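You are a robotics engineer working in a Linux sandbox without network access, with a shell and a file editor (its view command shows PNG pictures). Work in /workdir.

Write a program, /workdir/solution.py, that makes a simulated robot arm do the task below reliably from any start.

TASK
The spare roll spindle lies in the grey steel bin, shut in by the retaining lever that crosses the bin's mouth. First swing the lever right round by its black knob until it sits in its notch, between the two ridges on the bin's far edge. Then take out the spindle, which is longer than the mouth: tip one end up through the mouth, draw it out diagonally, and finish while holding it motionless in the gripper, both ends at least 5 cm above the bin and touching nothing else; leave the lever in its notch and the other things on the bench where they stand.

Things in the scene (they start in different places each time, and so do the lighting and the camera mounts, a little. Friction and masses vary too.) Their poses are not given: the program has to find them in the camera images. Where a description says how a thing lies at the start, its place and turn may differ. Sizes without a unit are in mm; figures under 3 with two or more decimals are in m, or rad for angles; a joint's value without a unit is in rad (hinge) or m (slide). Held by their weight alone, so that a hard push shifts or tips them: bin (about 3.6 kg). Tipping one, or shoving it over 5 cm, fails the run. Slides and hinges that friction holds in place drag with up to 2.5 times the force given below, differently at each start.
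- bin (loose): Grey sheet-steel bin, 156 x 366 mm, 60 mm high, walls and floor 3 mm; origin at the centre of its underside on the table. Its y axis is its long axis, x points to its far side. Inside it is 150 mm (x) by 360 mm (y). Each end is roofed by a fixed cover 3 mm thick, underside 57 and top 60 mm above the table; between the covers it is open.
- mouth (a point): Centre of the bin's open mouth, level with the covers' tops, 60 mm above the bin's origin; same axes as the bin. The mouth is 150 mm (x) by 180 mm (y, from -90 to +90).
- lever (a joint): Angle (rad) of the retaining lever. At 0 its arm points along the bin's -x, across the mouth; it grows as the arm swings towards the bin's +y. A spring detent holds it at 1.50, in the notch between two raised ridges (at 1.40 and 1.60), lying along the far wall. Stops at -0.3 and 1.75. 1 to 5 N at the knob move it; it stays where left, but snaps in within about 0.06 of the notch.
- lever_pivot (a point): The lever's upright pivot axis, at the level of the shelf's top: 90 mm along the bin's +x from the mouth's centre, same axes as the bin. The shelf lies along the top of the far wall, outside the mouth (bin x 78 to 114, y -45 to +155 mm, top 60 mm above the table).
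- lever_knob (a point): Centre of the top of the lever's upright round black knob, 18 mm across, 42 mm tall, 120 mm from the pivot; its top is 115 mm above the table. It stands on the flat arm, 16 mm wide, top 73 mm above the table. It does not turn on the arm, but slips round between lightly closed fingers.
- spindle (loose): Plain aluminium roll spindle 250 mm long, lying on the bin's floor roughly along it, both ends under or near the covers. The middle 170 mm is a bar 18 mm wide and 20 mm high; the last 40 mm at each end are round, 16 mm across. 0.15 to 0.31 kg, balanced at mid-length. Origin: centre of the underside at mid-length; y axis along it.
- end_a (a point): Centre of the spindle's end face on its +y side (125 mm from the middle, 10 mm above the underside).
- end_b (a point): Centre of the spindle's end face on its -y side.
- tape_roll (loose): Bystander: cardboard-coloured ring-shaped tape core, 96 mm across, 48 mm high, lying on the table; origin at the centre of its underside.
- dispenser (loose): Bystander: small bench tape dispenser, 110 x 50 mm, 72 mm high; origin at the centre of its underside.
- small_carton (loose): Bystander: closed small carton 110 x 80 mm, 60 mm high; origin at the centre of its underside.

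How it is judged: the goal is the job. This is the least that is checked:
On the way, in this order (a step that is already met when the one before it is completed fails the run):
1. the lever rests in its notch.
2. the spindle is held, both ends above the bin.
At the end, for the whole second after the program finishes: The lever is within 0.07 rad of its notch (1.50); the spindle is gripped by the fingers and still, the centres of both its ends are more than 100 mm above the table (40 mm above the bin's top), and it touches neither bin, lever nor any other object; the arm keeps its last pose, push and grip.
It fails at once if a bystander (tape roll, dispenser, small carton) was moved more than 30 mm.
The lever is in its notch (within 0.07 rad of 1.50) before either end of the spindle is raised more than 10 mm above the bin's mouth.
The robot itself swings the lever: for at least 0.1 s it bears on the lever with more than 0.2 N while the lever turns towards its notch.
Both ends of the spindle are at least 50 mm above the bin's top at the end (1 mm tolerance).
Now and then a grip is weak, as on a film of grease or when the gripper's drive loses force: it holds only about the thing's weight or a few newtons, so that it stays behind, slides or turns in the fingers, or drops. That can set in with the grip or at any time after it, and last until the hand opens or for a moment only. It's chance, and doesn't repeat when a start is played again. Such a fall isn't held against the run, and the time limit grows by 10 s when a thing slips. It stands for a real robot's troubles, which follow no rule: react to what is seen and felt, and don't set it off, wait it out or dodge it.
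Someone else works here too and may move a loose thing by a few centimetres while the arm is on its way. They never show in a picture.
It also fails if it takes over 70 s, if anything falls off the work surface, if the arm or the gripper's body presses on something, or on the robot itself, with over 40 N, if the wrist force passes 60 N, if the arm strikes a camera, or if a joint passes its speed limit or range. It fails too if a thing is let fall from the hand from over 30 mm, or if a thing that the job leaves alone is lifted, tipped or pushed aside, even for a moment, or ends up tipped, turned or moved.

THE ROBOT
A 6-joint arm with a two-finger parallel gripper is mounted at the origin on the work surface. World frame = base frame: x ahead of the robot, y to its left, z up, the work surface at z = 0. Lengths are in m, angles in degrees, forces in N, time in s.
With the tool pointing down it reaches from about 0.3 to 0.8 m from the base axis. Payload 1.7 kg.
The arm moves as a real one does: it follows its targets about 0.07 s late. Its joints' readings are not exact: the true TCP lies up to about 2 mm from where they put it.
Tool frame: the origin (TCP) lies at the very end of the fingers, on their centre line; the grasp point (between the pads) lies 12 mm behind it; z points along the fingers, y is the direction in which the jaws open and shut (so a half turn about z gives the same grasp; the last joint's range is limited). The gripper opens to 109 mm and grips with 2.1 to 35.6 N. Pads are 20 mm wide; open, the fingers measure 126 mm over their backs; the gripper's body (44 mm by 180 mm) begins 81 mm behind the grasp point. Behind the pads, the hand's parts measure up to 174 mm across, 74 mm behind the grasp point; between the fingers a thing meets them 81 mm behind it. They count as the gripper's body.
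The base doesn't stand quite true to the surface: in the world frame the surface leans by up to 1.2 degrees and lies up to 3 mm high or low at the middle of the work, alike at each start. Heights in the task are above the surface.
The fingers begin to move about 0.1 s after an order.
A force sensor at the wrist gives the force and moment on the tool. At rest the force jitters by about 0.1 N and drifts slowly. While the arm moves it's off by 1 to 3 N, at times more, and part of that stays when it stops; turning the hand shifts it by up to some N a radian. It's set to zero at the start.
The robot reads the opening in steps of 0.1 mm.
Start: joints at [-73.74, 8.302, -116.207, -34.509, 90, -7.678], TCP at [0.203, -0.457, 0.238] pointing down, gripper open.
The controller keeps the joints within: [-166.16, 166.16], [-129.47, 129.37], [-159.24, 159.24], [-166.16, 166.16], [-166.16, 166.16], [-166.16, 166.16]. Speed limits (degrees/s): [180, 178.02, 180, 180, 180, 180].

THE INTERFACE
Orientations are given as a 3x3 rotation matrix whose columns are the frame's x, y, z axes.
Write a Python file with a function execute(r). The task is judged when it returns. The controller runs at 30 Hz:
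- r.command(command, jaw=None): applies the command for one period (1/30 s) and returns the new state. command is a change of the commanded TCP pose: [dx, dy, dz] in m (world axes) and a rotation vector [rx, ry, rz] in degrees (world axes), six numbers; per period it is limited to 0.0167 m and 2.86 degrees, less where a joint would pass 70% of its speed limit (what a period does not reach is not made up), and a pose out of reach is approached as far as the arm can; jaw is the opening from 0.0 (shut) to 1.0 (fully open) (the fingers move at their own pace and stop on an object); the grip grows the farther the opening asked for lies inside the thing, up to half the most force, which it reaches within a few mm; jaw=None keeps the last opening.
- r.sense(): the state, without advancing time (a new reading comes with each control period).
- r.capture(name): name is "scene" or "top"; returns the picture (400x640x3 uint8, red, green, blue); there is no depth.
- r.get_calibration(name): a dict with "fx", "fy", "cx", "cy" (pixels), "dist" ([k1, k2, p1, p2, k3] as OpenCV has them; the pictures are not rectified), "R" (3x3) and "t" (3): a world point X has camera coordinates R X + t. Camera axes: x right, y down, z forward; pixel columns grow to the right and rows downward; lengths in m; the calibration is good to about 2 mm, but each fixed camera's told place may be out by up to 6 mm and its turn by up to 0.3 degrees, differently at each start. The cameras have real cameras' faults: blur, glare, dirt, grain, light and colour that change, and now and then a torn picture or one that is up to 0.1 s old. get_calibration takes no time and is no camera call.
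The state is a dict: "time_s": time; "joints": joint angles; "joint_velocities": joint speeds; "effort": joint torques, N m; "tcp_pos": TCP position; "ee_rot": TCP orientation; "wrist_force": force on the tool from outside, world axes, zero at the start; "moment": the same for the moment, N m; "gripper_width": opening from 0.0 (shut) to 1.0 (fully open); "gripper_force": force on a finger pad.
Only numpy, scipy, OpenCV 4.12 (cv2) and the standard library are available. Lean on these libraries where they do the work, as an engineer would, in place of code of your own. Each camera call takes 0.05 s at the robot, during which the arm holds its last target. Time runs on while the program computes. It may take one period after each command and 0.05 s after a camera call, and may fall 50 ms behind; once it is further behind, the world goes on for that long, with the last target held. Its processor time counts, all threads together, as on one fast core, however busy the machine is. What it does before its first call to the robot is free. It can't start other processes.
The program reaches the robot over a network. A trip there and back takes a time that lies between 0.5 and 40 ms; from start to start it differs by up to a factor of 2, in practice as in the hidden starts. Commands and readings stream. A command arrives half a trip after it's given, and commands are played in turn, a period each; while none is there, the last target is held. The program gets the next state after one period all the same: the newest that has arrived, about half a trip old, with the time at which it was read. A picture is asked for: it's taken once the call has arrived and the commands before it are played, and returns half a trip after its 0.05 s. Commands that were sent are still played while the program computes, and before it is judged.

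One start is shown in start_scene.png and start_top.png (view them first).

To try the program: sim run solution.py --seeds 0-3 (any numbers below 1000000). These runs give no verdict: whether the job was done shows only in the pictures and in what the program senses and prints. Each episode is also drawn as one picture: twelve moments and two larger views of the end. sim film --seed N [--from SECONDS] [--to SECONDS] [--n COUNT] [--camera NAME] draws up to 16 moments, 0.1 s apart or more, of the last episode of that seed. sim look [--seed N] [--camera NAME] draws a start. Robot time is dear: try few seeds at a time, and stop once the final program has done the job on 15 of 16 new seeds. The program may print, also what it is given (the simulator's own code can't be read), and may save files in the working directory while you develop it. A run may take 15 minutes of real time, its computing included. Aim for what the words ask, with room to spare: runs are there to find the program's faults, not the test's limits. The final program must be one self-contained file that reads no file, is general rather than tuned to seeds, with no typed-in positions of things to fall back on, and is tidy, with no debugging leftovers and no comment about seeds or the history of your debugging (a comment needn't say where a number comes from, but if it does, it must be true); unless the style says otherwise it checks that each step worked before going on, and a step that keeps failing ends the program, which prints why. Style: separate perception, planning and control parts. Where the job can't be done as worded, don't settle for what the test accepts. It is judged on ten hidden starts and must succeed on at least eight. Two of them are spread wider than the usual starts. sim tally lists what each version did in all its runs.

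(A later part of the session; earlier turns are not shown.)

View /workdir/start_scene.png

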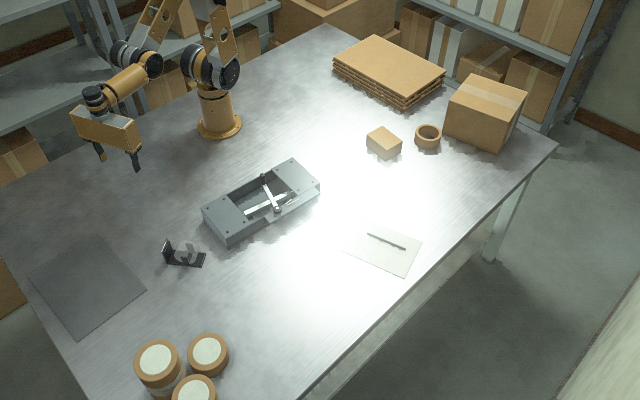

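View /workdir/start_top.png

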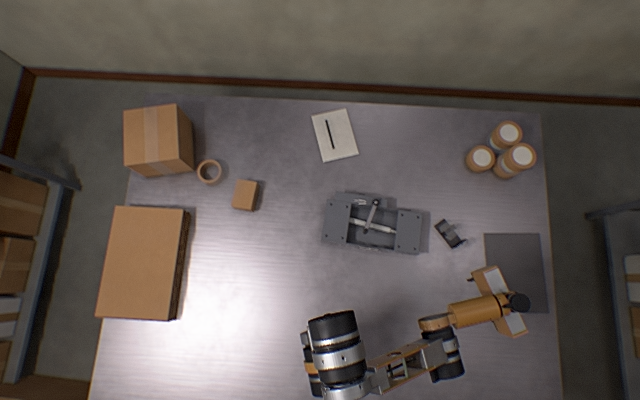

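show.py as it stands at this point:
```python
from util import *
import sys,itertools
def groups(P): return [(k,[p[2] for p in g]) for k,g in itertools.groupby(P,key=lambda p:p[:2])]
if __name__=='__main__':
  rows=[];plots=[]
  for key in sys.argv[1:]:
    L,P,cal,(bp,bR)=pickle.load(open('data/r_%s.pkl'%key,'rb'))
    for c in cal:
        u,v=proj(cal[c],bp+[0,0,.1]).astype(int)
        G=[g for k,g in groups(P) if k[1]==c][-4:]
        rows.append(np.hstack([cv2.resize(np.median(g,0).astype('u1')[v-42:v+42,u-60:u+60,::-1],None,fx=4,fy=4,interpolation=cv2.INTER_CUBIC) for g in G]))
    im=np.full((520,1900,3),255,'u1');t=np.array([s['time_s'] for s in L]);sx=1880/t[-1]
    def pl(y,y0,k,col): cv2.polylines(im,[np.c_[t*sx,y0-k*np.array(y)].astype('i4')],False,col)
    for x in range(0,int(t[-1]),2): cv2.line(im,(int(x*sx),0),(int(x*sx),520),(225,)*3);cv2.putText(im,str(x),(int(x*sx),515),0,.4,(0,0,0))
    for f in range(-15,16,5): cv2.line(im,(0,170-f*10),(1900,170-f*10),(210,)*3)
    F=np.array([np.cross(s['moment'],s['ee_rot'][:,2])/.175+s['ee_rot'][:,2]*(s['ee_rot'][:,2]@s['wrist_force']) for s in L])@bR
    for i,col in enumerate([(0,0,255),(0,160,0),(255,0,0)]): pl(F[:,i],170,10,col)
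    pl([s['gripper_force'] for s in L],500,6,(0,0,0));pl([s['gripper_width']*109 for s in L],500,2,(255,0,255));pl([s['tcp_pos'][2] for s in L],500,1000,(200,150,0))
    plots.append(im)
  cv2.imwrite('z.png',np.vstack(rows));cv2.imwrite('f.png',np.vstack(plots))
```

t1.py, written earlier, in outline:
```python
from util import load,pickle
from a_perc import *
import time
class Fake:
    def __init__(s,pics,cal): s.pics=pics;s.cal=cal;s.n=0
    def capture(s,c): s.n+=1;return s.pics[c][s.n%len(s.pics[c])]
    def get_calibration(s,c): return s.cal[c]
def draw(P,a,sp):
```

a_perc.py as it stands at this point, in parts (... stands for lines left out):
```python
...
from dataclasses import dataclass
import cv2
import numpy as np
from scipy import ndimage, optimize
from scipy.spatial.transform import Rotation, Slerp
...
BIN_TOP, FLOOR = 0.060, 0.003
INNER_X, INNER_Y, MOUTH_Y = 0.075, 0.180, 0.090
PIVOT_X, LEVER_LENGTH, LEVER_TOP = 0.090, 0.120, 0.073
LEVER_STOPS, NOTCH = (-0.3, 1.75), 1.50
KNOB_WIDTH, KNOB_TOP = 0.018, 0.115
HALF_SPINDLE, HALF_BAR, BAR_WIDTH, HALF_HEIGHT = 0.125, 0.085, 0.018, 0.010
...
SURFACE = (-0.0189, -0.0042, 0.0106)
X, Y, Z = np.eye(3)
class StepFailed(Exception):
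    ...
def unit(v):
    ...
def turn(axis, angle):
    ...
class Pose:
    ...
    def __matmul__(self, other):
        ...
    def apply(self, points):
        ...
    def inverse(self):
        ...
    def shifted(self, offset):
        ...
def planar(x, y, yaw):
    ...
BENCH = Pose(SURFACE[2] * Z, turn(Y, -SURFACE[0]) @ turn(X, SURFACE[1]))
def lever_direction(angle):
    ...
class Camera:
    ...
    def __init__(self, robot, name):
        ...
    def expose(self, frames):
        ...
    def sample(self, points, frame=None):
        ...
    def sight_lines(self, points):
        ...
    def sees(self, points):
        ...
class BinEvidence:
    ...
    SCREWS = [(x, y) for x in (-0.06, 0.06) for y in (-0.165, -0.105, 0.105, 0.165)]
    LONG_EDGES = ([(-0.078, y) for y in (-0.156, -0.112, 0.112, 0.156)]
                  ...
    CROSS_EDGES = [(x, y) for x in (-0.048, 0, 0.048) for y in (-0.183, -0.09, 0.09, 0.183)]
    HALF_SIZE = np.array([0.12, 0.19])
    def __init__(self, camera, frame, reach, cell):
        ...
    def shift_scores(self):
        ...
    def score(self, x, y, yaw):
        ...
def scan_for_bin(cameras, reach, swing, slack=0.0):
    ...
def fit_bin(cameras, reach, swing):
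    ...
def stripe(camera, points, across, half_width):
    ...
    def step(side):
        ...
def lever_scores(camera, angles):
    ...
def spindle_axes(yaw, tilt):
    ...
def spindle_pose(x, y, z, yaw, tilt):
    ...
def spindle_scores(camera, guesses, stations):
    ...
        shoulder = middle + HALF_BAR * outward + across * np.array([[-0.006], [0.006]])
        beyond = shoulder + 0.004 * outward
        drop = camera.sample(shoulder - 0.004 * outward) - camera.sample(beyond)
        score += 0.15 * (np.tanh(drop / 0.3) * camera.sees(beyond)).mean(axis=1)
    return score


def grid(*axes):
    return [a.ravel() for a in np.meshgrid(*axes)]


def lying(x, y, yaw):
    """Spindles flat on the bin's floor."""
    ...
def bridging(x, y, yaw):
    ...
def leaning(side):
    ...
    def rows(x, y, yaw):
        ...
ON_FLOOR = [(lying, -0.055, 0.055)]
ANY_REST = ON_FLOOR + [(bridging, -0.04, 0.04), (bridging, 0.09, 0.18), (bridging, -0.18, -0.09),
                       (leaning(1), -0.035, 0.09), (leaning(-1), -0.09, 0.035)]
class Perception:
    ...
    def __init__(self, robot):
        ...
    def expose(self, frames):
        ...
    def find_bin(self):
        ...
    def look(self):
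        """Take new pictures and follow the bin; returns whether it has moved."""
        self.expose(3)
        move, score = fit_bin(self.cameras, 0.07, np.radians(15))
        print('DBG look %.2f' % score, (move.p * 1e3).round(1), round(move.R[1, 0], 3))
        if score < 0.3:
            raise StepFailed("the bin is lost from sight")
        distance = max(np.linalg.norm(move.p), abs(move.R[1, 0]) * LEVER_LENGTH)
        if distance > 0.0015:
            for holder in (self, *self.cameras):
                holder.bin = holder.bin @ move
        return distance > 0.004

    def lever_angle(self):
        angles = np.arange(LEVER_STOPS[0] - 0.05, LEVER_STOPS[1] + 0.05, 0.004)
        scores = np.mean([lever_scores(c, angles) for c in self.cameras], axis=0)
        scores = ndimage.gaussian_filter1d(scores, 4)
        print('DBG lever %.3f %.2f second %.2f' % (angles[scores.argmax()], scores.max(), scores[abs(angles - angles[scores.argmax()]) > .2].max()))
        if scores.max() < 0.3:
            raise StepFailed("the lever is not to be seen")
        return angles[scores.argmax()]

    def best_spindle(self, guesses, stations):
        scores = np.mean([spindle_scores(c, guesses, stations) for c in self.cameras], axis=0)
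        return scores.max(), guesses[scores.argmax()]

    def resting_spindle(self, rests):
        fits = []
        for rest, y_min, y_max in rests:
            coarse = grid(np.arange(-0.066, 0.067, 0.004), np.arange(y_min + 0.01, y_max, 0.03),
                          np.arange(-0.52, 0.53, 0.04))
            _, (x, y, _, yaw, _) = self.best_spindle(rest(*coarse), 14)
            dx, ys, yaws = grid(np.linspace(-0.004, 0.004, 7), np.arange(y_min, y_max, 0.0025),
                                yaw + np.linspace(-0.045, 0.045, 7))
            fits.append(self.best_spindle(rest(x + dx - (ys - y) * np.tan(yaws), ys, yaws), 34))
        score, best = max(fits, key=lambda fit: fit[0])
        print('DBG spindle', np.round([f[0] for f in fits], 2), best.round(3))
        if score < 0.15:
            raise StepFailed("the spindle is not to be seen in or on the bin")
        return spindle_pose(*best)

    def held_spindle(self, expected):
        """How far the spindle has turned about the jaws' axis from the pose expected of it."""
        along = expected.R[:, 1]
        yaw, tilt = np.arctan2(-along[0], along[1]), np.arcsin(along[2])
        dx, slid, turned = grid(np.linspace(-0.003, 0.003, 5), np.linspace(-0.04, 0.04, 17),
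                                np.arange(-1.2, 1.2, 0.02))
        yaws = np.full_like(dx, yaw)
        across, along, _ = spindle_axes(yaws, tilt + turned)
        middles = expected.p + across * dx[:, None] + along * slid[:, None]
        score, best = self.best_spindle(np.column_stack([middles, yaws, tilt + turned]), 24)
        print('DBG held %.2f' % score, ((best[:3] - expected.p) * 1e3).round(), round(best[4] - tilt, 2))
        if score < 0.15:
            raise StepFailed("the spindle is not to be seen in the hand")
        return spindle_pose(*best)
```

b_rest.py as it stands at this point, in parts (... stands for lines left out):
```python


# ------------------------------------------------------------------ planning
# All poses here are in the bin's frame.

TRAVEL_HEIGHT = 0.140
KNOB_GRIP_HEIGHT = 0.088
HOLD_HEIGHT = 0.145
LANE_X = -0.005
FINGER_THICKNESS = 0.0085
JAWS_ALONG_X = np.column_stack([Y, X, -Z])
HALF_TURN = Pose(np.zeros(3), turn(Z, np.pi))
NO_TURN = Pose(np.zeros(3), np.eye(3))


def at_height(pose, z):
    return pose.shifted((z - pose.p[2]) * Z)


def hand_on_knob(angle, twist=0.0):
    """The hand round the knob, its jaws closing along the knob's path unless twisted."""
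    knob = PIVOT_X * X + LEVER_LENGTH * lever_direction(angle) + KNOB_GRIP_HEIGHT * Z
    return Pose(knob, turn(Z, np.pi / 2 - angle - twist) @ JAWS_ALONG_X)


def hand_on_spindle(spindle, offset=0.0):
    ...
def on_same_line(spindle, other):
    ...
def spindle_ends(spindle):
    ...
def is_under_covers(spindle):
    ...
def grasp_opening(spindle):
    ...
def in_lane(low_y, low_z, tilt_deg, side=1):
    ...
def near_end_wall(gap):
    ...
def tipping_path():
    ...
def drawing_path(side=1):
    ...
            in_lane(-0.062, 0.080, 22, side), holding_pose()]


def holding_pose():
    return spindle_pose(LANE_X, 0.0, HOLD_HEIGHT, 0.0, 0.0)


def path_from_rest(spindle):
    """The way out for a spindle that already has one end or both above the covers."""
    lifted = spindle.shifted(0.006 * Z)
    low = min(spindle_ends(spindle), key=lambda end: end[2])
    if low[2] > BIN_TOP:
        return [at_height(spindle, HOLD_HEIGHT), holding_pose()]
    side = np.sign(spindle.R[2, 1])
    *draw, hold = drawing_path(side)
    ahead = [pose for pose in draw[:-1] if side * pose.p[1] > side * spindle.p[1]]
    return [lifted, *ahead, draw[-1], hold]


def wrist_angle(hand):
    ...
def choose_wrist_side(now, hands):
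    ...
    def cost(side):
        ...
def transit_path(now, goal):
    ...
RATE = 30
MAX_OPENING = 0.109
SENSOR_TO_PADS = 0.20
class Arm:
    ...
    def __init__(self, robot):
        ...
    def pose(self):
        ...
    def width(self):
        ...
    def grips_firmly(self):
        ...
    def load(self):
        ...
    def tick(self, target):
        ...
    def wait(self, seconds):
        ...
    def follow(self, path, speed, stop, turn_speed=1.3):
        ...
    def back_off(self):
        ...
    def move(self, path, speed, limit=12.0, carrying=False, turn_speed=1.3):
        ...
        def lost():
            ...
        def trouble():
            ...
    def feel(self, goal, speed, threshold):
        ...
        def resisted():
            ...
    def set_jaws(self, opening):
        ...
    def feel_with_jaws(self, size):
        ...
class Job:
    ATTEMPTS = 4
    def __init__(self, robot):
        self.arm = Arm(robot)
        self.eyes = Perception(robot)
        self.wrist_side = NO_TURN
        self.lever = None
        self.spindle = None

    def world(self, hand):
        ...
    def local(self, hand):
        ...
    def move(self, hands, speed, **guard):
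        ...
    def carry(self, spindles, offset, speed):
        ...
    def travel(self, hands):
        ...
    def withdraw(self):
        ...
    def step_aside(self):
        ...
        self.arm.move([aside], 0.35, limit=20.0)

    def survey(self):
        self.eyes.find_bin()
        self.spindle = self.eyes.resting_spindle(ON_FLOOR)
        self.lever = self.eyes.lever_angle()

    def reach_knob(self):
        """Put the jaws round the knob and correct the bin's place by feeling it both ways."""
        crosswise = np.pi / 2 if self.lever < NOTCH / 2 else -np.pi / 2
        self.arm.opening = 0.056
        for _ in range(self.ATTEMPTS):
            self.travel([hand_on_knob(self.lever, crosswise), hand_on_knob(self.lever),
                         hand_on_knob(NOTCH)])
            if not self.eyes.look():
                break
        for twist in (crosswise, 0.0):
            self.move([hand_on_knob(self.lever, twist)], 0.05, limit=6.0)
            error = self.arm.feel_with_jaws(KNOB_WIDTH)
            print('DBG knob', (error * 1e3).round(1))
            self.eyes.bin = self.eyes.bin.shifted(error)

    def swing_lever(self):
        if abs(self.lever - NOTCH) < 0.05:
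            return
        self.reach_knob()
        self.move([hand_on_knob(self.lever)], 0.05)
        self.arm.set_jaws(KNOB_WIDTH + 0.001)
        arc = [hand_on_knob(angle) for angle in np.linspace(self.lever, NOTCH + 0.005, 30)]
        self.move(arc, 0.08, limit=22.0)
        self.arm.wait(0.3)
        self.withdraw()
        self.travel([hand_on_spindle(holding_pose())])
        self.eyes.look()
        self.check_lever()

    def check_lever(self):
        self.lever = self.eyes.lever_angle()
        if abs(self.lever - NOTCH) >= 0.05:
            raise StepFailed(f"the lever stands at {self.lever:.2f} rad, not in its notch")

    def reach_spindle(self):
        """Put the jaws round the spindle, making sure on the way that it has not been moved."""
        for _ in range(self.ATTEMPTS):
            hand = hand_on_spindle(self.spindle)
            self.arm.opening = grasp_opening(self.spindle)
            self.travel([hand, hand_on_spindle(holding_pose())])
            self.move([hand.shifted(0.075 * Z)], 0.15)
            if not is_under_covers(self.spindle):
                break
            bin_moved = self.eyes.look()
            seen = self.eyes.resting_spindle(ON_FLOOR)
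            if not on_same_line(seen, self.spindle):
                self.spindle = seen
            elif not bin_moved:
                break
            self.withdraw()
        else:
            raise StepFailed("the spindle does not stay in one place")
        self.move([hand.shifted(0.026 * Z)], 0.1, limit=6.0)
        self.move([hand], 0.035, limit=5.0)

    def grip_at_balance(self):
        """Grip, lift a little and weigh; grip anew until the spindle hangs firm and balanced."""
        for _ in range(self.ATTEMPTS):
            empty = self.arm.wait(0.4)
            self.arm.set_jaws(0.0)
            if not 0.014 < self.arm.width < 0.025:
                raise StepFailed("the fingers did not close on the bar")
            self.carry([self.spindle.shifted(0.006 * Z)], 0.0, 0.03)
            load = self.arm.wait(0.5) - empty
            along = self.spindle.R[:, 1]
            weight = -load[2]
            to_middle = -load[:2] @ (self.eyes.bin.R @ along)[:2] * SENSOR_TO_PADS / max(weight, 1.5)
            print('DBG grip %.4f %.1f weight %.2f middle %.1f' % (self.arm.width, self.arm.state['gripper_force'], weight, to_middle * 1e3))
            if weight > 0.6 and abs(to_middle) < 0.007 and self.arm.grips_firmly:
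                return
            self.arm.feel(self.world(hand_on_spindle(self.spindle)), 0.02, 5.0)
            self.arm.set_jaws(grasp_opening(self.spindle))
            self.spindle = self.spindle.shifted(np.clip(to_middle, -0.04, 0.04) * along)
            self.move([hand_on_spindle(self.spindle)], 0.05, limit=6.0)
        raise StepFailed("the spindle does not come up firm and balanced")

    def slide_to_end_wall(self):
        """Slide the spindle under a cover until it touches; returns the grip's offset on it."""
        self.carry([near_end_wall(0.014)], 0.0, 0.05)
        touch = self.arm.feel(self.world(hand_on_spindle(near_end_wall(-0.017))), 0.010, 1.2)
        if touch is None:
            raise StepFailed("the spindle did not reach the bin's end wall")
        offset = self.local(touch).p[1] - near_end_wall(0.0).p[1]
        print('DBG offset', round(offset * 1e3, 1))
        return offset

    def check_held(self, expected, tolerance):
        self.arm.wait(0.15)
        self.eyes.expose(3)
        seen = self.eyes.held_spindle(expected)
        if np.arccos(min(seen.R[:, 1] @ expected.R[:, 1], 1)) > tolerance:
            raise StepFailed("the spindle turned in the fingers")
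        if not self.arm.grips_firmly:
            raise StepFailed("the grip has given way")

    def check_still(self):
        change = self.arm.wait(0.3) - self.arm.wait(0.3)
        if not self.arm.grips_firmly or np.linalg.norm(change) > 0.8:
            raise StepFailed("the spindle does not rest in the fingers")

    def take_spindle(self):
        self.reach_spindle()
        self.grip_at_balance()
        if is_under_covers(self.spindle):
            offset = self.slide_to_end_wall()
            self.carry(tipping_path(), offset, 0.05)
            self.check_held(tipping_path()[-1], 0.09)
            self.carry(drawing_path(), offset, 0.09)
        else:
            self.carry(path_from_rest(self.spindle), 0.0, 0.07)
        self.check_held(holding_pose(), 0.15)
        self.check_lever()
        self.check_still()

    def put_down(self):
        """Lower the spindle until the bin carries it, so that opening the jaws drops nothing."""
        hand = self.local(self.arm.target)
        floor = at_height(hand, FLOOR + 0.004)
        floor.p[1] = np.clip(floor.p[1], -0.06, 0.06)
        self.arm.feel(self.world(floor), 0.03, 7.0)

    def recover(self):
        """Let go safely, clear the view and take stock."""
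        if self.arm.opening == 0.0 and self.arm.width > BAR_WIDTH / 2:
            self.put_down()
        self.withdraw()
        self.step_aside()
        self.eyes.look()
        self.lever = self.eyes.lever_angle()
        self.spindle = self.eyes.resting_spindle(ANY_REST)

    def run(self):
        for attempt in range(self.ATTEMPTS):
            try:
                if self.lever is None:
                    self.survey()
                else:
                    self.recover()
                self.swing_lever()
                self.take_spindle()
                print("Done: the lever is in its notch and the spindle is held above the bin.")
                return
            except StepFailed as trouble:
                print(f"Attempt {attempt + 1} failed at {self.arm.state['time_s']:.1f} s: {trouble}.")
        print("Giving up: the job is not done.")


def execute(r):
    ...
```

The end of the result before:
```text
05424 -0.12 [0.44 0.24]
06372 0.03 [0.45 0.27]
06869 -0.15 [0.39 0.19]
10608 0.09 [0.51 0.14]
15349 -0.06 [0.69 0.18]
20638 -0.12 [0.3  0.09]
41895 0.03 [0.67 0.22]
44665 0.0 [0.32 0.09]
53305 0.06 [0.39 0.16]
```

```bash
cd /workdir; python3 - <<'E'
def rep(s,a,b):
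    assert s.count(a)==1,a
    return s.replace(a,b)
s=open('a_perc.py').read()
s=s[:s.index("    def held_spindle")]+'''    def hangs_askew(self, level, limit):
        """Whether a tilt beyond the limit fits the held spindle clearly better than a lesser one."""
        dx, slid, tilt = grid(np.linspace(-0.004, 0.004, 5), np.linspace(-0.01, 0.01, 3),
                              np.arange(-1.5, 1.5, 0.03))
        yaw = np.zeros_like(tilt)
        across, along, _ = spindle_axes(yaw, tilt)
        middles = level.p + across * dx[:, None] + along * slid[:, None]
        scores = np.mean([end_scores(c, middles, along) for c in self.cameras], axis=0)
        askew = abs(tilt) > limit
        print('DBG held tilt %.2f level %.2f askew %.2f' % (tilt[scores.argmax()], scores[~askew].max(), scores[askew].max()))
        return scores[askew].max() > scores[~askew].max() + 0.05
'''
s=rep(s,"def grid(*axes):",'''def end_scores(camera, middles, along):
    """Evidence for the spindle's shiny outer parts, which show on either side of the hand."""
    reach = np.linspace(0.065, HALF_SPINDLE - 0.003, 12)
    axis = middles[:, None] + along[:, None] * np.r_[-reach, reach][:, None]
    across = unit(np.cross(along[:, None], camera.sight_lines(axis)))
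    ridge = np.minimum(*stripe(camera, axis, across, 0.007))
    return np.tanh(np.maximum(ridge, -0.02) / 0.15).mean(axis=1)


def grid(*axes):''')
s=rep(s,"""        distance = max(np.linalg.norm(move.p), abs(move.R[1, 0]) * LEVER_LENGTH)
        if distance > 0.0015:
""","""        moved = max(np.linalg.norm(move.p), abs(move.R[1, 0]) * INNER_Y) > 0.0035
        if moved:
""")
s=rep(s,"return distance > 0.004\n","return moved\n")
s=rep(s,"def lever_angle(self):","def lever_angle(self, least=LEVER_STOPS[0]):")
s=rep(s,"LEVER_STOPS[0] - 0.05","least - 0.05")
s=rep(s,"scores.max() < 0.3:","scores.max() < 0.5:")
s=rep(s,"if score < 0.15:","if score < 0.3:")
open('a_perc.py','w').write(s)
s=open('b_rest.py').read()
s=rep(s,"HOLD_HEIGHT = 0.145","HOLD_HEIGHT = 0.175\nHOLD_TILT_LIMIT = 0.4  # at this tilt the lower end is still 66 mm above the bin")
a=s.index("    def check_held");b=s.index("    def take_spindle")
s=s[:a]+'''    def check_result(self):
        """The spindle is level, firmly held and still, and the lever has stayed in its notch."""
        before = self.arm.wait(0.4)
        self.eyes.expose(3)
        if self.eyes.hangs_askew(holding_pose(), HOLD_TILT_LIMIT):
            raise StepFailed("the spindle is not level in the fingers")
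        self.check_lever(least=NOTCH - 0.5)
        change = self.arm.wait(0.3) - before
        if not self.arm.grips_firmly or np.linalg.norm(change) > 1.0:
            raise StepFailed("the spindle does not rest firmly in the fingers")

'''+s[b:]
s=rep(s,"            self.check_held(tipping_path()[-1], 0.09)\n","""            if not self.arm.grips_firmly:
                raise StepFailed("the grip has given way")
""")
s=rep(s,"""        self.check_held(holding_pose(), 0.15)
        self.check_lever()
        self.check_still()
""","        self.check_result()\n")
s=rep(s,"""    def check_lever(self):
        self.lever = self.eyes.lever_angle()
        if abs(self.lever - NOTCH) >= 0.05:""","""    def check_lever(self, least=LEVER_STOPS[0]):
        self.lever = self.eyes.lever_angle(least)
        if not in_notch(self.lever):""")
s=rep(s,"if abs(self.lever - NOTCH) < 0.05:","if in_notch(self.lever):")
s=rep(s,"def hand_on_knob(","def in_notch(angle):\n    return abs(angle - NOTCH) < 0.05\n\n\ndef hand_on_knob(")
s=rep(s,"abs(to_middle) < 0.007","abs(to_middle) < 0.009")
s=rep(s,"empty = self.arm.wait(0.4)","empty = self.arm.wait(0.7)")
s=rep(s,"self.arm.wait(0.5) - empty","self.arm.wait(0.7) - empty")
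s=rep(s,"near_end_wall(0.014)","near_end_wall(0.016)")
s=rep(s,"near_end_wall(-0.017)","near_end_wall(-0.019)")
s=rep(s,"limit=9.0","limit=8.0")
open('b_rest.py','w').write(s)
E
cat > d_drop.py <<'E'

_cmd=Rec.command
def command(s,c,j=None):
    if not hasattr(s,'left'):
        s.left=12;s.at=DROP['%05d'%(abs(s.r.get_calibration('top')['t'][0])*1e6)]
    if j==0 and s.left and (s.left<12 or s.L[-1]['tcp_pos'][2]>s.at):
        if s.left==12: print('INJECT drop at',s.L[-1]['time_s'])
        s.left-=1;j=.21
    return _cmd(s,c,j)
Rec.command=command
E
cat a_perc.py b_rest.py c_dev.py > dev.py
(cat dev.py d_drop.py; echo "DROP={'58081':.035,'05424':.06,'39076':.14}") > drop.py
sim run drop.py --seeds 5,6,9 | grep -v "DBG look"
```

```text
seed 5: ran (48.62 s, 1.47 s of it while the program computed)
  peaks (forces smoothed over 0.04 s; joint_speed as a share of its limit): {'wrist_N': 13.94, 'joint_speed': 0.4}
  printed:
    key 58081
    DBG bin [0.91 0.94]
    DBG spindle [0.96] [-0.022 -0.005  0.013 -0.12   0.   ]
    DBG lever -0.174 1.33 second 0.30
    DBG knob [ 1.2  0.7 -0. ]
    DBG knob [-0.7  1.3  0. ]
    DBG lever 1.498 1.17 second 0.70
    DBG spindle [0.79] [-0.021 -0.005  0.013 -0.13   0.   ]
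    DBG grip 0.0179 17.8 weight 3.07 middle 1.6
    DBG offset 0.7
    INJECT drop at 28.8333
    Attempt 1 failed at 29.2 s: the grip has given way.
    DBG lever 1.502 1.44 second 0.19
    DBG spindle [0.94 0.53 0.27 0.46 0.54 0.58] [-0.005 -0.042  0.013 -0.025  0.   ]
    DBG spindle [0.61] [-0.002 -0.005  0.013 -0.015  0.   ]
    DBG grip 0.0179 17.8 weight 2.88 middle 1.0
    DBG offset -1.1
    DBG held tilt -0.06 level 0.43 askew 0.30
    DBG lever 1.498 1.23 second -0.14
    Done: the lever is in its notch and the spindle is held above the bin.
seed 6: ran (43.53 s, 1.41 s of it while the program computed)
  peaks (forces smoothed over 0.04 s; joint_speed as a share of its limit): {'wrist_N': 8.69, 'joint_speed': 0.41}
  printed:
    key 05424
    DBG bin [0.87 0.88]
    DBG spindle [1.02] [ 0.013  0.005  0.013 -0.04   0.   ]
    DBG lever 0.162 1.22 second 0.23
    DBG knob [-2.   0.7  0. ]
    DBG knob [ 0.5  1.4 -0. ]
    DBG lever 1.506 1.50 second 0.39
    DBG spindle [0.88] [ 0.015  0.005  0.013 -0.025  0.   ]
    DBG grip 0.0179 17.8 weight 2.00 middle 7.3
    DBG offset -1.8
    INJECT drop at 29.1083
    Attempt 1 failed at 29.8 s: the spindle slipped out.
    DBG lever 1.498 1.60 second 0.15
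    DBG spindle [0.59 0.71 0.33 0.3  1.12 0.67] [-0.005 -0.007  0.044 -0.     0.263]
    DBG grip 0.0179 17.8 weight 1.90 middle 0.4
    DBG held tilt -0.21 level 0.44 askew 0.18
    DBG lever 1.498 1.49 second -0.04
    Done: the lever is in its notch and the spindle is held above the bin.
seed 9: ran (44.46 s, 1.42 s of it while the program computed)
  peaks (forces smoothed over 0.04 s; joint_speed as a share of its limit): {'wrist_N': 6.27, 'joint_speed': 0.4}
  printed:
    key 39076
    DBG bin [0.89 0.94]
    DBG spindle [0.97] [ 0.033  0.003  0.013 -0.     0.   ]
    DBG lever -0.198 1.56 second 0.50
    DBG knob [-4.1 -3.8  0.1]
    DBG knob [ 0.1 -0.1 -0. ]
    DBG lever 1.482 1.53 second 0.66
    DBG spindle [0.63] [0.032 0.003 0.013 0.01  0.   ]
    DBG grip 0.0179 17.8 weight 3.03 middle -2.5
    DBG offset 0.0
    INJECT drop at 30.8833
    DBG held tilt -1.38 level 0.05 askew 0.37
    Attempt 1 failed at 31.8 s: the spindle is not level in the fingers.
    DBG lever 1.482 1.61 second 0.43
    DBG spindle [0.52 1.24 0.6  0.48 0.77 0.77] [-0.004  0.015  0.069 -0.015  0.   ]
    DBG grip 0.0180 17.7 weight 3.14 middle -0.7
    DBG held tilt -0.33 level 0.33 askew 0.33
    DBG lever 1.482 1.48 second 0.03
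    Done: the lever is in its notch and the spindle is held above the bin.
seed 5 drawn, picture: /workdir/pics/film_28_5.png
seed 6 drawn, picture: /workdir/pics/film_28_6.png
seed 9 drawn, picture: /workdir/pics/film_28_9.png
3 run
```

```bash
cd /workdir; python3 show.py 39076 58081 05424
```

View /workdir/z.png

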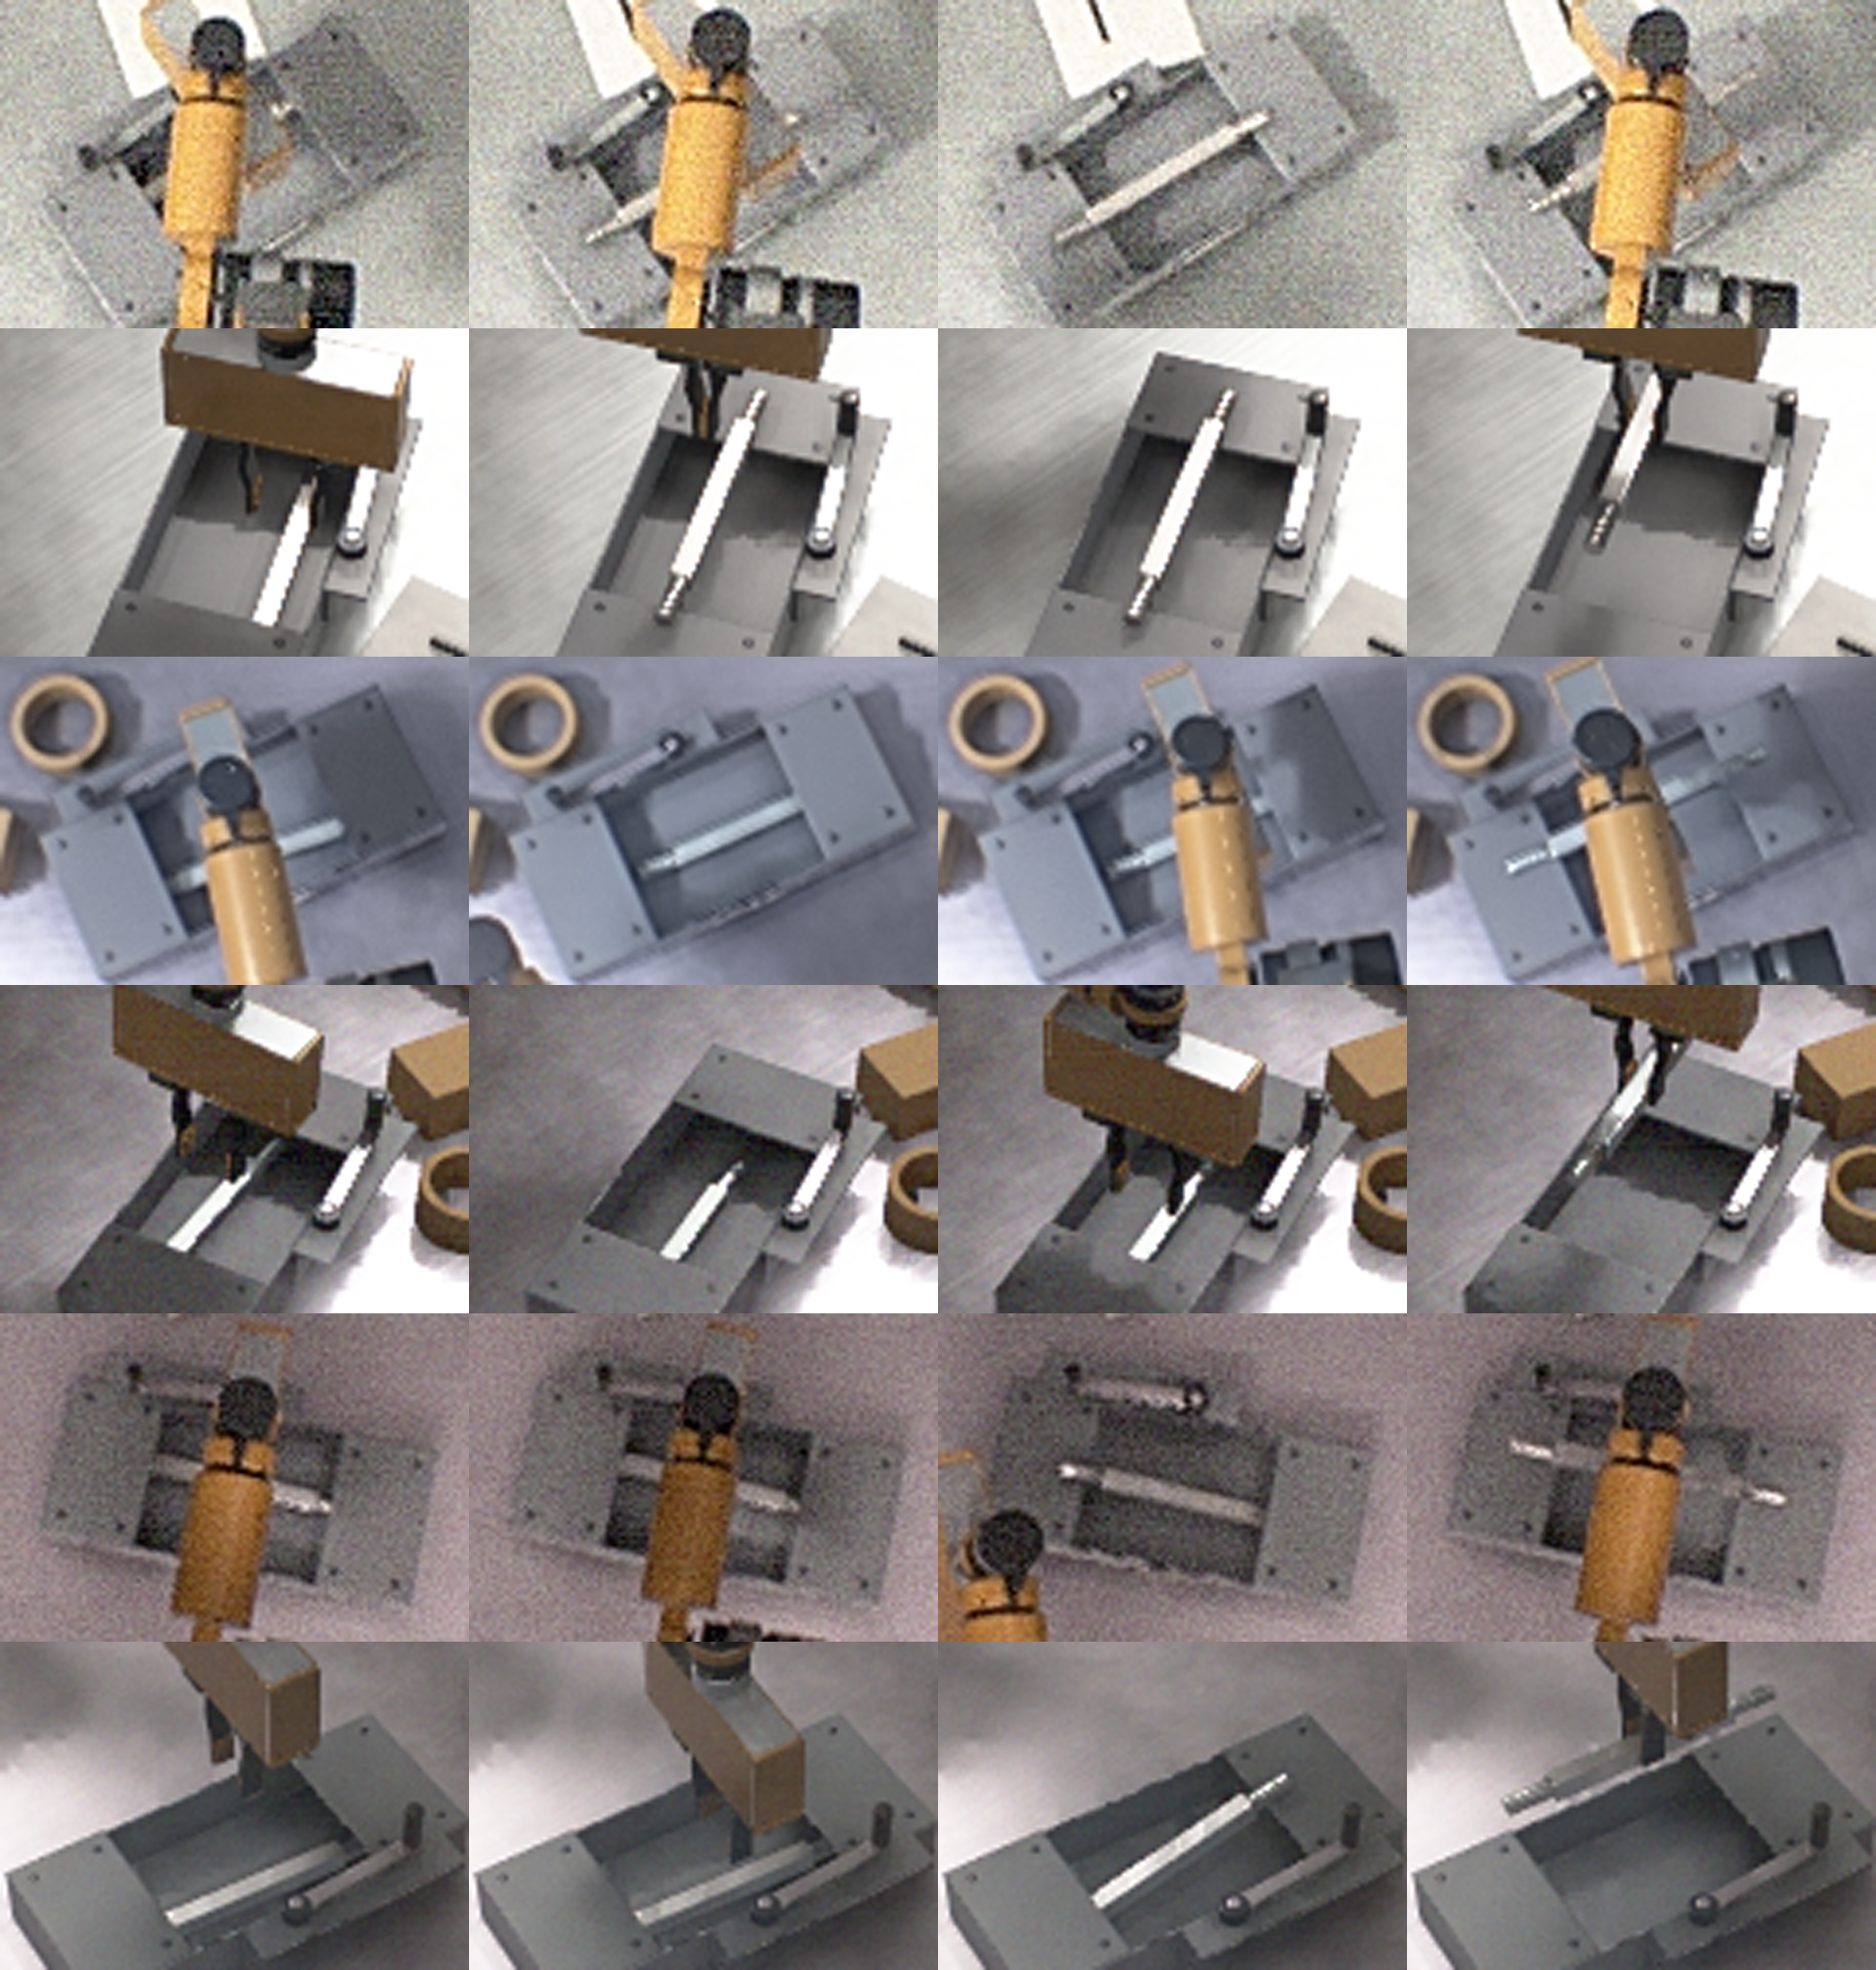

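```bash
cd /workdir; python3 - <<'E'
def rep(s,a,b):
    assert s.count(a)==1,a
    return s.replace(a,b)
s=open('a_perc.py').read()
s=s[:s.index("    def hangs_askew")]+'''    def levelness(self, level, limit):
        """By how much the held spindle fits a tilt within the limit better than one beyond it."""
        self.expose(3)
        dx, slid, tilt = grid(np.linspace(-0.004, 0.004, 5), np.linspace(-0.01, 0.01, 3),
                              np.arange(-1.5, 1.5, 0.03))
        across, along, _ = spindle_axes(np.zeros_like(tilt), tilt)
        middles = level.apply(across * dx[:, None] + along * slid[:, None])
        scores = np.mean([end_scores(c, middles, along @ level.R.T) for c in self.cameras], axis=0)
        askew = abs(tilt) > limit
        print('DBG held tilt %.2f level %.2f askew %.2f' % (tilt[scores.argmax()], scores[~askew].max(), scores[askew].max()))
        return scores[~askew].max() - scores[askew].max()

    def side_view(self, point):
        """The most slanting of the lines of sight from a point to a camera."""
        return min((c.sight_lines(point) for c in self.cameras), key=lambda line: line[2])
'''
open('a_perc.py','w').write(s)
s=open('b_rest.py').read()
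a=s.index("    def check_result");b=s.index("    def take_spindle")
s=s[:a]+'''    def check_grip(self):
        if not self.arm.grips_firmly:
            raise StepFailed("the grip has given way")

    def check_level(self):
        """Look at the held spindle, and once more from its side if its tilt does not show."""
        held = holding_pose()
        self.arm.wait(0.15)
        if self.eyes.levelness(held, HOLD_TILT_LIMIT) > 0.08:
            return
        held = turned_broadside(held, self.eyes.side_view(held.p))
        self.carry([held], 0.0, 0.05)
        self.arm.wait(0.15)
        if self.eyes.levelness(held, HOLD_TILT_LIMIT) < -0.04:
            raise StepFailed("the spindle is not level in the fingers")

    def check_still(self):
        change = self.arm.wait(0.3) - self.arm.wait(0.3)
        self.check_grip()
        if np.linalg.norm(change) > 1.0:
            raise StepFailed("the spindle is moving in the fingers")

'''+s[b:]
s=rep(s,"""            if not self.arm.grips_firmly:
                raise StepFailed("the grip has given way")
            self.carry(draw""","""            self.check_grip()
            self.carry(draw""")
s=rep(s,"        self.check_result()\n","        self.check_level()\n        self.check_lever(least=NOTCH - 0.5)\n        self.check_still()\n")
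s=rep(s,"def path_from_rest(",'''def turned_broadside(spindle, sight_line):
    """Turned to show more of its side, but not so far that it would miss the covers in a fall."""
    return min((spindle @ planar(0, 0, yaw) for yaw in (-0.5, 0.5)),
               key=lambda pose: abs(pose.R[:, 1] @ sight_line))


def path_from_rest(''')
s=rep(s,"""        floor = at_height(hand, FLOOR + 0.004)
        floor.p[1] = np.clip(floor.p[1], -0.06, 0.06)
        self.arm.feel(self.world(floor), 0.03, 7.0)
""","""        x, y = hand.p[0], np.clip(hand.p[1], -0.06, 0.06)
        on_floor = spindle_pose(x, y, FLOOR + HALF_HEIGHT, 0.0, 0.0)
        self.arm.feel(self.world(hand_on_spindle(on_floor)), 0.03, 7.0)
""")
open('b_rest.py','w').write(s)
E
cat a_perc.py b_rest.py c_dev.py > dev.py
python3 - <<'E' | grep -v DBG
from t1 import *
rng=np.random.default_rng(0);err=[]
for i in range(12):
    d=load(i);P=Perception(Fake(d,{c:d['cal_'+c] for c in('top','scene')}));P.find_bin();b=P.bin
    for k in range(4):
        m=planar(*rng.uniform(-.045,.045,2),rng.uniform(-.2,.2))
        for h in (P,*P.cameras):h.bin=h.bin@m
        P.look();err.append(np.linalg.norm(P.bin.p-b.p))
print('re-find after a displaced bin, worst mm',max(err)*1e3)
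E
sim run dev.py --seeds 9,11-17 | grep -v drawn
```

```text
re-find after a displaced bin, worst mm 0.5648873951430496
seed 9: ran (33.77 s, 1.12 s of it while the program computed)
  peaks (forces smoothed over 0.04 s; joint_speed as a share of its limit): {'wrist_N': 6.27, 'joint_speed': 0.4}
  printed:
    key 39076
    DBG bin [0.89 0.94]
    DBG spindle [0.97] [ 0.033  0.003  0.013 -0.     0.   ]
    DBG lever -0.198 1.56 second 0.50
    DBG look 0.82 [-0.   0.1  0. ] 0.0
    DBG knob [-4.1 -3.8  0.1]
    DBG knob [ 0.1 -0.1 -0. ]
    DBG look 0.82 [-0.1 -0.6  0. ] -0.007
    DBG lever 1.478 1.51 second 0.64
    DBG look 0.80 [ 0.3 -1.   0. ] -0.002
    DBG spindle [0.62] [0.032 0.003 0.013 0.01  0.   ]
    DBG grip 0.0179 17.8 weight 2.97 middle 0.4
    DBG offset 0.0
    DBG held tilt -0.33 level 0.37 askew 0.29
    DBG lever 1.478 1.52 second 0.03
    Done: the lever is in its notch and the spindle is held above the bin.
seed 11: ran (32.89 s, 1.08 s of it while the program computed)
  peaks (forces smoothed over 0.04 s; joint_speed as a share of its limit): {'wrist_N': 6.65, 'joint_speed': 0.42}
  printed:
    key 06732
    DBG bin [0.81 0.89]
    DBG spindle [1.] [-0.019  0.023  0.013 -0.095  0.   ]
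    DBG lever 0.338 1.49 second 0.29
    DBG look 0.78 [1.1 1.9 0. ] -0.001
    DBG knob [ 2.3 -1.9 -0. ]
    DBG knob [ 2.8  3.3 -0. ]
    DBG look 0.84 [1.9 1.  0. ] -0.001
    DBG lever 1.498 1.20 second 0.42
    DBG look 0.85 [1.5 1.8 0. ] -0.003
    DBG spindle [0.72] [-0.016  0.02   0.013 -0.12   0.   ]
    DBG grip 0.0179 17.8 weight 2.37 middle 5.2
    DBG offset 0.9
    DBG held tilt -0.15 level 0.44 askew 0.19
    DBG lever 1.510 0.91 second 0.10
    Done: the lever is in its notch and the spindle is held above the bin.
seed 12: ran (32.15 s, 1.05 s of it while the program computed)
  peaks (forces smoothed over 0.04 s; joint_speed as a share of its limit): {'wrist_N': 9.06, 'joint_speed': 0.4}
  printed:
    key 46463
    DBG bin [0.9  0.89]
    DBG spindle [0.84] [ 0.006 -0.02   0.013 -0.075  0.   ]
    DBG lever 0.302 1.17 second 0.30
    DBG look 0.81 [-1.1 -0.4  0. ] 0.007
    DBG knob [-6.9  3.3  0.1]
    DBG knob [-0.7 -1.4  0. ]
    DBG look 0.86 [-0.  -0.9  0. ] -0.0
    DBG lever 1.482 1.08 second 0.51
    DBG look 0.81 [-0.2  0.   0. ] 0.0
    DBG spindle [0.65] [ 0.006 -0.017  0.013 -0.095  0.   ]
    DBG grip 0.0179 17.8 weight 2.94 middle 3.1
    DBG offset -1.7
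    DBG held tilt -0.06 level 0.53 askew 0.32
    DBG lever 1.482 1.05 second 0.06
    Done: the lever is in its notch and the spindle is held above the bin.
seed 13: ran (32.9 s, 1.16 s of it while the program computed)
  peaks (forces smoothed over 0.04 s; joint_speed as a share of its limit): {'wrist_N': 8.31, 'joint_speed': 0.4}
  printed:
    key 24248
    DBG bin [0.87 0.93]
    DBG spindle [0.97] [-0.027  0.003  0.013  0.025  0.   ]
    DBG lever 0.294 1.10 second 0.24
    DBG look 0.82 [-1.4 -1.   0. ] -0.003
    DBG knob [-4.4  1.9  0.1]
    DBG knob [-1.  -2.2  0. ]
    DBG look 0.86 [-1.  -0.1  0. ] -0.0
    DBG lever 1.506 1.43 second 0.39
    DBG look 0.82 [-1. -0.  0.] -0.0
    DBG spindle [0.8] [-0.027  0.003  0.013  0.025  0.   ]
    DBG grip 0.0180 17.7 weight 3.18 middle 1.6
    DBG offset 0.1
    DBG held tilt -0.18 level 0.24 askew 0.12
    DBG lever 1.494 1.34 second -0.09
    Done: the lever is in its notch and the spindle is held above the bin.
seed 14: ran (32.96 s, 1.11 s of it while the program computed)
  peaks (forces smoothed over 0.04 s; joint_speed as a share of its limit): {'wrist_N': 6.77, 'joint_speed': 0.4}
  printed:
    key 17235
    DBG bin [0.97 0.95]
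    DBG spindle [0.53] [0.003 0.    0.013 0.05  0.   ]
    DBG lever 0.066 1.14 second 0.37
    DBG look 0.93 [ 0.1 -0.   0. ] -0.001
    DBG knob [ 1.3  0.1 -0. ]
    DBG knob [ 0.4 -6.4  0. ]
    DBG look 0.87 [-0.6 -0.6  0. ] 0.004
    DBG lever 1.486 1.22 second 0.38
    DBG look 0.84 [-0.   0.4  0. ] -0.0
    DBG spindle [0.38] [0.003 0.003 0.013 0.045 0.   ]
    DBG grip 0.0179 17.8 weight 2.38 middle 4.5
    DBG offset -2.5
    DBG held tilt -0.09 level 0.38 askew 0.27
    DBG lever 1.486 1.22 second -0.15
    Done: the lever is in its notch and the spindle is held above the bin.
seed 15: ran (32.99 s, 1.15 s of it while the program computed)
  peaks (forces smoothed over 0.04 s; joint_speed as a share of its limit): {'wrist_N': 10.08, 'joint_speed': 0.4}
  printed:
    key 18555
    DBG bin [0.94 0.89]
    DBG spindle [0.71] [-0.001 -0.017  0.013 -0.04   0.   ]
    DBG lever 0.054 1.42 second 0.30
    DBG look 0.89 [-0.  0.  0.] 0.0
    DBG knob [-0.8  0.5  0. ]
    DBG knob [-2.3 -4.   0. ]
    DBG look 0.87 [0. 0. 0.] 0.0
    DBG lever 1.486 1.19 second 0.31
    DBG look 0.90 [0.2 0.1 0. ] 0.002
    DBG spindle [0.62] [-0.001 -0.017  0.013 -0.04   0.   ]
    DBG grip 0.0179 17.8 weight 2.51 middle 8.0
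    DBG offset -0.3
    DBG held tilt -0.06 level 0.60 askew 0.23
    DBG lever 1.494 1.14 second 0.01
    Done: the lever is in its notch and the spindle is held above the bin.
seed 16: ran (35.39 s, 1.08 s of it while the program computed)
  peaks (forces smoothed over 0.04 s; joint_speed as a share of its limit): {'wrist_N': 6.98, 'joint_speed': 0.4}
  printed:
    key 13769
    DBG bin [0.94 0.86]
    DBG spindle [0.72] [ 0.001 -0.022  0.013  0.095  0.   ]
    DBG lever -0.154 1.35 second 0.25
    DBG look 0.86 [1. 1. 0.] -0.0
    DBG knob [-1.8 -0.3  0. ]
    DBG knob [ 0.1 -0.3  0. ]
    DBG look 0.81 [0.5 0.8 0. ] 0.003
    DBG lever 1.502 1.62 second 0.55
    DBG look 0.82 [0.5 1.  0. ] 0.003
    DBG spindle [0.53] [ 0.003 -0.022  0.013  0.095  0.   ]
    DBG grip 0.0179 17.7 weight 2.31 middle 4.2
    DBG offset 1.0
    DBG held tilt 0.00 level 0.30 askew 0.28
    DBG held tilt 1.47 level 0.27 askew 0.29
    DBG lever 1.522 1.41 second 0.12
    Done: the lever is in its notch and the spindle is held above the bin.
seed 17: ran (32.87 s, 1.09 s of it while the program computed)
  peaks (forces smoothed over 0.04 s; joint_speed as a share of its limit): {'wrist_N': 7.2, 'joint_speed': 0.46}
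  printed:
    key 26104
    DBG bin [0.95 0.94]
    DBG spindle [1.06] [-0.016 -0.002  0.013  0.04   0.   ]
    DBG lever 0.202 0.96 second 0.26
    DBG look 0.87 [ 0.7 -0.4  0. ] 0.009
    DBG knob [ 1.9 -1.1 -0. ]
    DBG knob [-0.7 -1.1  0. ]
    DBG look 0.89 [0.3 0.9 0. ] 0.002
    DBG lever 1.514 1.53 second 0.38
    DBG look 0.86 [0.8 0.4 0. ] 0.008
    DBG spindle [0.91] [-0.016 -0.002  0.013  0.04   0.   ]
    DBG grip 0.0180 17.7 weight 2.35 middle -2.9
    DBG offset 2.9
    DBG held tilt -0.12 level 0.39 askew 0.21
    DBG lever 1.514 1.57 second -0.14
    Done: the lever is in its notch and the spindle is held above the bin.
8 run
```

```bash
cd /workdir; python3 - <<'E'
def rep(s,a,b):
    assert s.count(a)==1,a
    return s.replace(a,b)
s=open('a_perc.py').read()
s=rep(s,"np.arange(-1.5, 1.5, 0.03)","np.arange(-1.05, 1.06, 0.03)")
s=rep(s,'''"""By how much the held spindle fits a tilt within the limit better than one beyond it."""''','''"""By how much a tilt within the limit fits better than one beyond it, or than clutter.

        Nearly upright poses are not tried, because the fingers themselves would match them.
        """''')
s=rep(s,"return scores[~askew].max() - scores[askew].max()","return scores[~askew].max() - max(scores[askew].max(), 0.15)")
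s=rep(s,"    def resting_spindle(self, rests):\n",'    def resting_spindle(self, rests, least_score=0.25):\n        """The pose that fits best among these ways of resting, found coarse to fine."""\n')
s=rep(s,'''        if score < 0.3:
            raise StepFailed("the spindle''','''        if score < least_score:
            raise StepFailed("the spindle''')
open('a_perc.py','w').write(s)
s=open('b_rest.py').read()
a=s.index("    def reach_spindle");b=s.index("        self.move([hand.shifted(0.026")
s=s[:a]+'''    def hover_over_spindle(self):
        hand = hand_on_spindle(self.spindle)
        self.arm.opening = grasp_opening(self.spindle)
        self.travel([hand, hand_on_spindle(holding_pose())])
        self.move([hand.shifted(0.075 * Z)], 0.15)

    def seems_disturbed(self):
        return self.eyes.look() or not on_same_line(
            self.eyes.resting_spindle(ON_FLOOR, least_score=0.0), self.spindle)

    def reach_spindle(self):
        """Put the jaws round the spindle, making sure on the way that it has not been moved."""
        self.hover_over_spindle()
        if is_under_covers(self.spindle) and self.seems_disturbed():
            print("Something seems to have moved; looking again.")
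            self.take_stock(ON_FLOOR)
            self.check_lever()
            self.hover_over_spindle()
        hand = hand_on_spindle(self.spindle)
'''+s[b:]
a=s.index("        self.withdraw()\n        self.step_aside()");b=s.index("    def run(")
s=s[:a]+"        self.take_stock(ANY_REST if self.was_raised else ON_FLOOR)\n\n"+s[b:]
s=rep(s,"    def reach_knob(",'''    def take_stock(self, rests):
        """Clear the view and measure everything anew."""
        self.withdraw()
        self.step_aside()
        self.eyes.look()
        self.lever = self.eyes.lever_angle()
        self.spindle = self.eyes.resting_spindle(rests)

    def reach_knob(''')
s=rep(s,'        """Let go safely, clear the view and take stock."""\n','')
s=rep(s,"        self.spindle = None\n","        self.spindle = None\n        self.was_raised = False\n")
s=rep(s,"            self.carry(tipping_path()","            self.was_raised = True\n            self.carry(tipping_path()")
s=rep(s,"""                return
            self.arm.feel(""","""                return
            print(f"Gripping anew: {weight:.1f} N lifted, {abs(to_middle) * 1e3:.0f} mm off balance.")
            self.arm.feel(""")
s=rep(s,"""                break
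        for twist""","""                break
            print("The bin has moved; following it.")
        for twist""")
s=rep(s,'''print("Done: the lever is in its notch and the spindle is held above the bin.")''','''print(f"Done: lever at {self.lever:.2f} rad, spindle held above the bin.")''')
open('b_rest.py','w').write(s)
E
cat a_perc.py b_rest.py c_dev.py > dev.py; cat a_perc.py b_rest.py | grep -v "print('DBG" > solution.py; sim run solution.py --seeds 100-107
```

```text
seed 100: ran (33.98 s, 1.18 s of it while the program computed)
  peaks (forces smoothed over 0.04 s; joint_speed as a share of its limit): {'wrist_N': 6.53, 'joint_speed': 0.41}
  printed:
    Done: lever at 1.52 rad, spindle held above the bin.
seed 101: ran (61.48 s, 1.57 s of it while the program computed)
  peaks (forces smoothed over 0.04 s; joint_speed as a share of its limit): {'wrist_N': 16.55, 'joint_speed': 0.4}
  printed:
    Attempt 1 failed at 29.0 s: the hand met an obstacle.
    Something seems to have moved; looking again.
    Gripping anew: 1.9 N lifted, 631 mm off balance.
    Gripping anew: 1.8 N lifted, 18 mm off balance.
    Done: lever at 1.50 rad, spindle held above the bin.
seed 102: ran (33.17 s, 1.14 s of it while the program computed)
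  peaks (forces smoothed over 0.04 s; joint_speed as a share of its limit): {'wrist_N': 6.88, 'joint_speed': 0.4}
  printed:
    Done: lever at 1.48 rad, spindle held above the bin.
seed 103: ran (32.54 s, 1.14 s of it while the program computed)
  peaks (forces smoothed over 0.04 s; joint_speed as a share of its limit): {'wrist_N': 8.19, 'joint_speed': 0.53}
  printed:
    Done: lever at 1.48 rad, spindle held above the bin.
seed 104: ran (33.75 s, 0.99 s of it while the program computed)
  peaks (forces smoothed over 0.04 s; joint_speed as a share of its limit): {'wrist_N': 6.88, 'joint_speed': 0.41}
  printed:
    Done: lever at 1.49 rad, spindle held above the bin.
seed 105: ran (33.0 s, 0.97 s of it while the program computed)
  peaks (forces smoothed over 0.04 s; joint_speed as a share of its limit): {'wrist_N': 6.77, 'joint_speed': 0.4}
  printed:
    Done: lever at 1.51 rad, spindle held above the bin.
seed 106: ran (34.42 s, 1.07 s of it while the program computed)
  peaks (forces smoothed over 0.04 s; joint_speed as a share of its limit): {'wrist_N': 6.24, 'joint_speed': 0.4}
  printed:
    Done: lever at 1.51 rad, spindle held above the bin.
seed 107: ran (36.62 s, 1.03 s of it while the program computed)
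  peaks (forces smoothed over 0.04 s; joint_speed as a share of its limit): {'wrist_N': 7.27, 'joint_speed': 0.4}
  printed:
    Something seems to have moved; looking again.
    Done: lever at 1.49 rad, spindle held above the bin.
seed 100 drawn, picture: /workdir/pics/film_44_100.png
seed 101 drawn, picture: /workdir/pics/film_44_101.png
seed 102 drawn, picture: /workdir/pics/film_44_102.png
seed 103 drawn, picture: /workdir/pics/film_44_103.png
seed 104 drawn, picture: /workdir/pics/film_44_104.png
seed 105 drawn, picture: /workdir/pics/film_44_105.png
seed 106 drawn, picture: /workdir/pics/film_44_106.png
seed 107 drawn, picture: /workdir/pics/film_44_107.png
8 run
```

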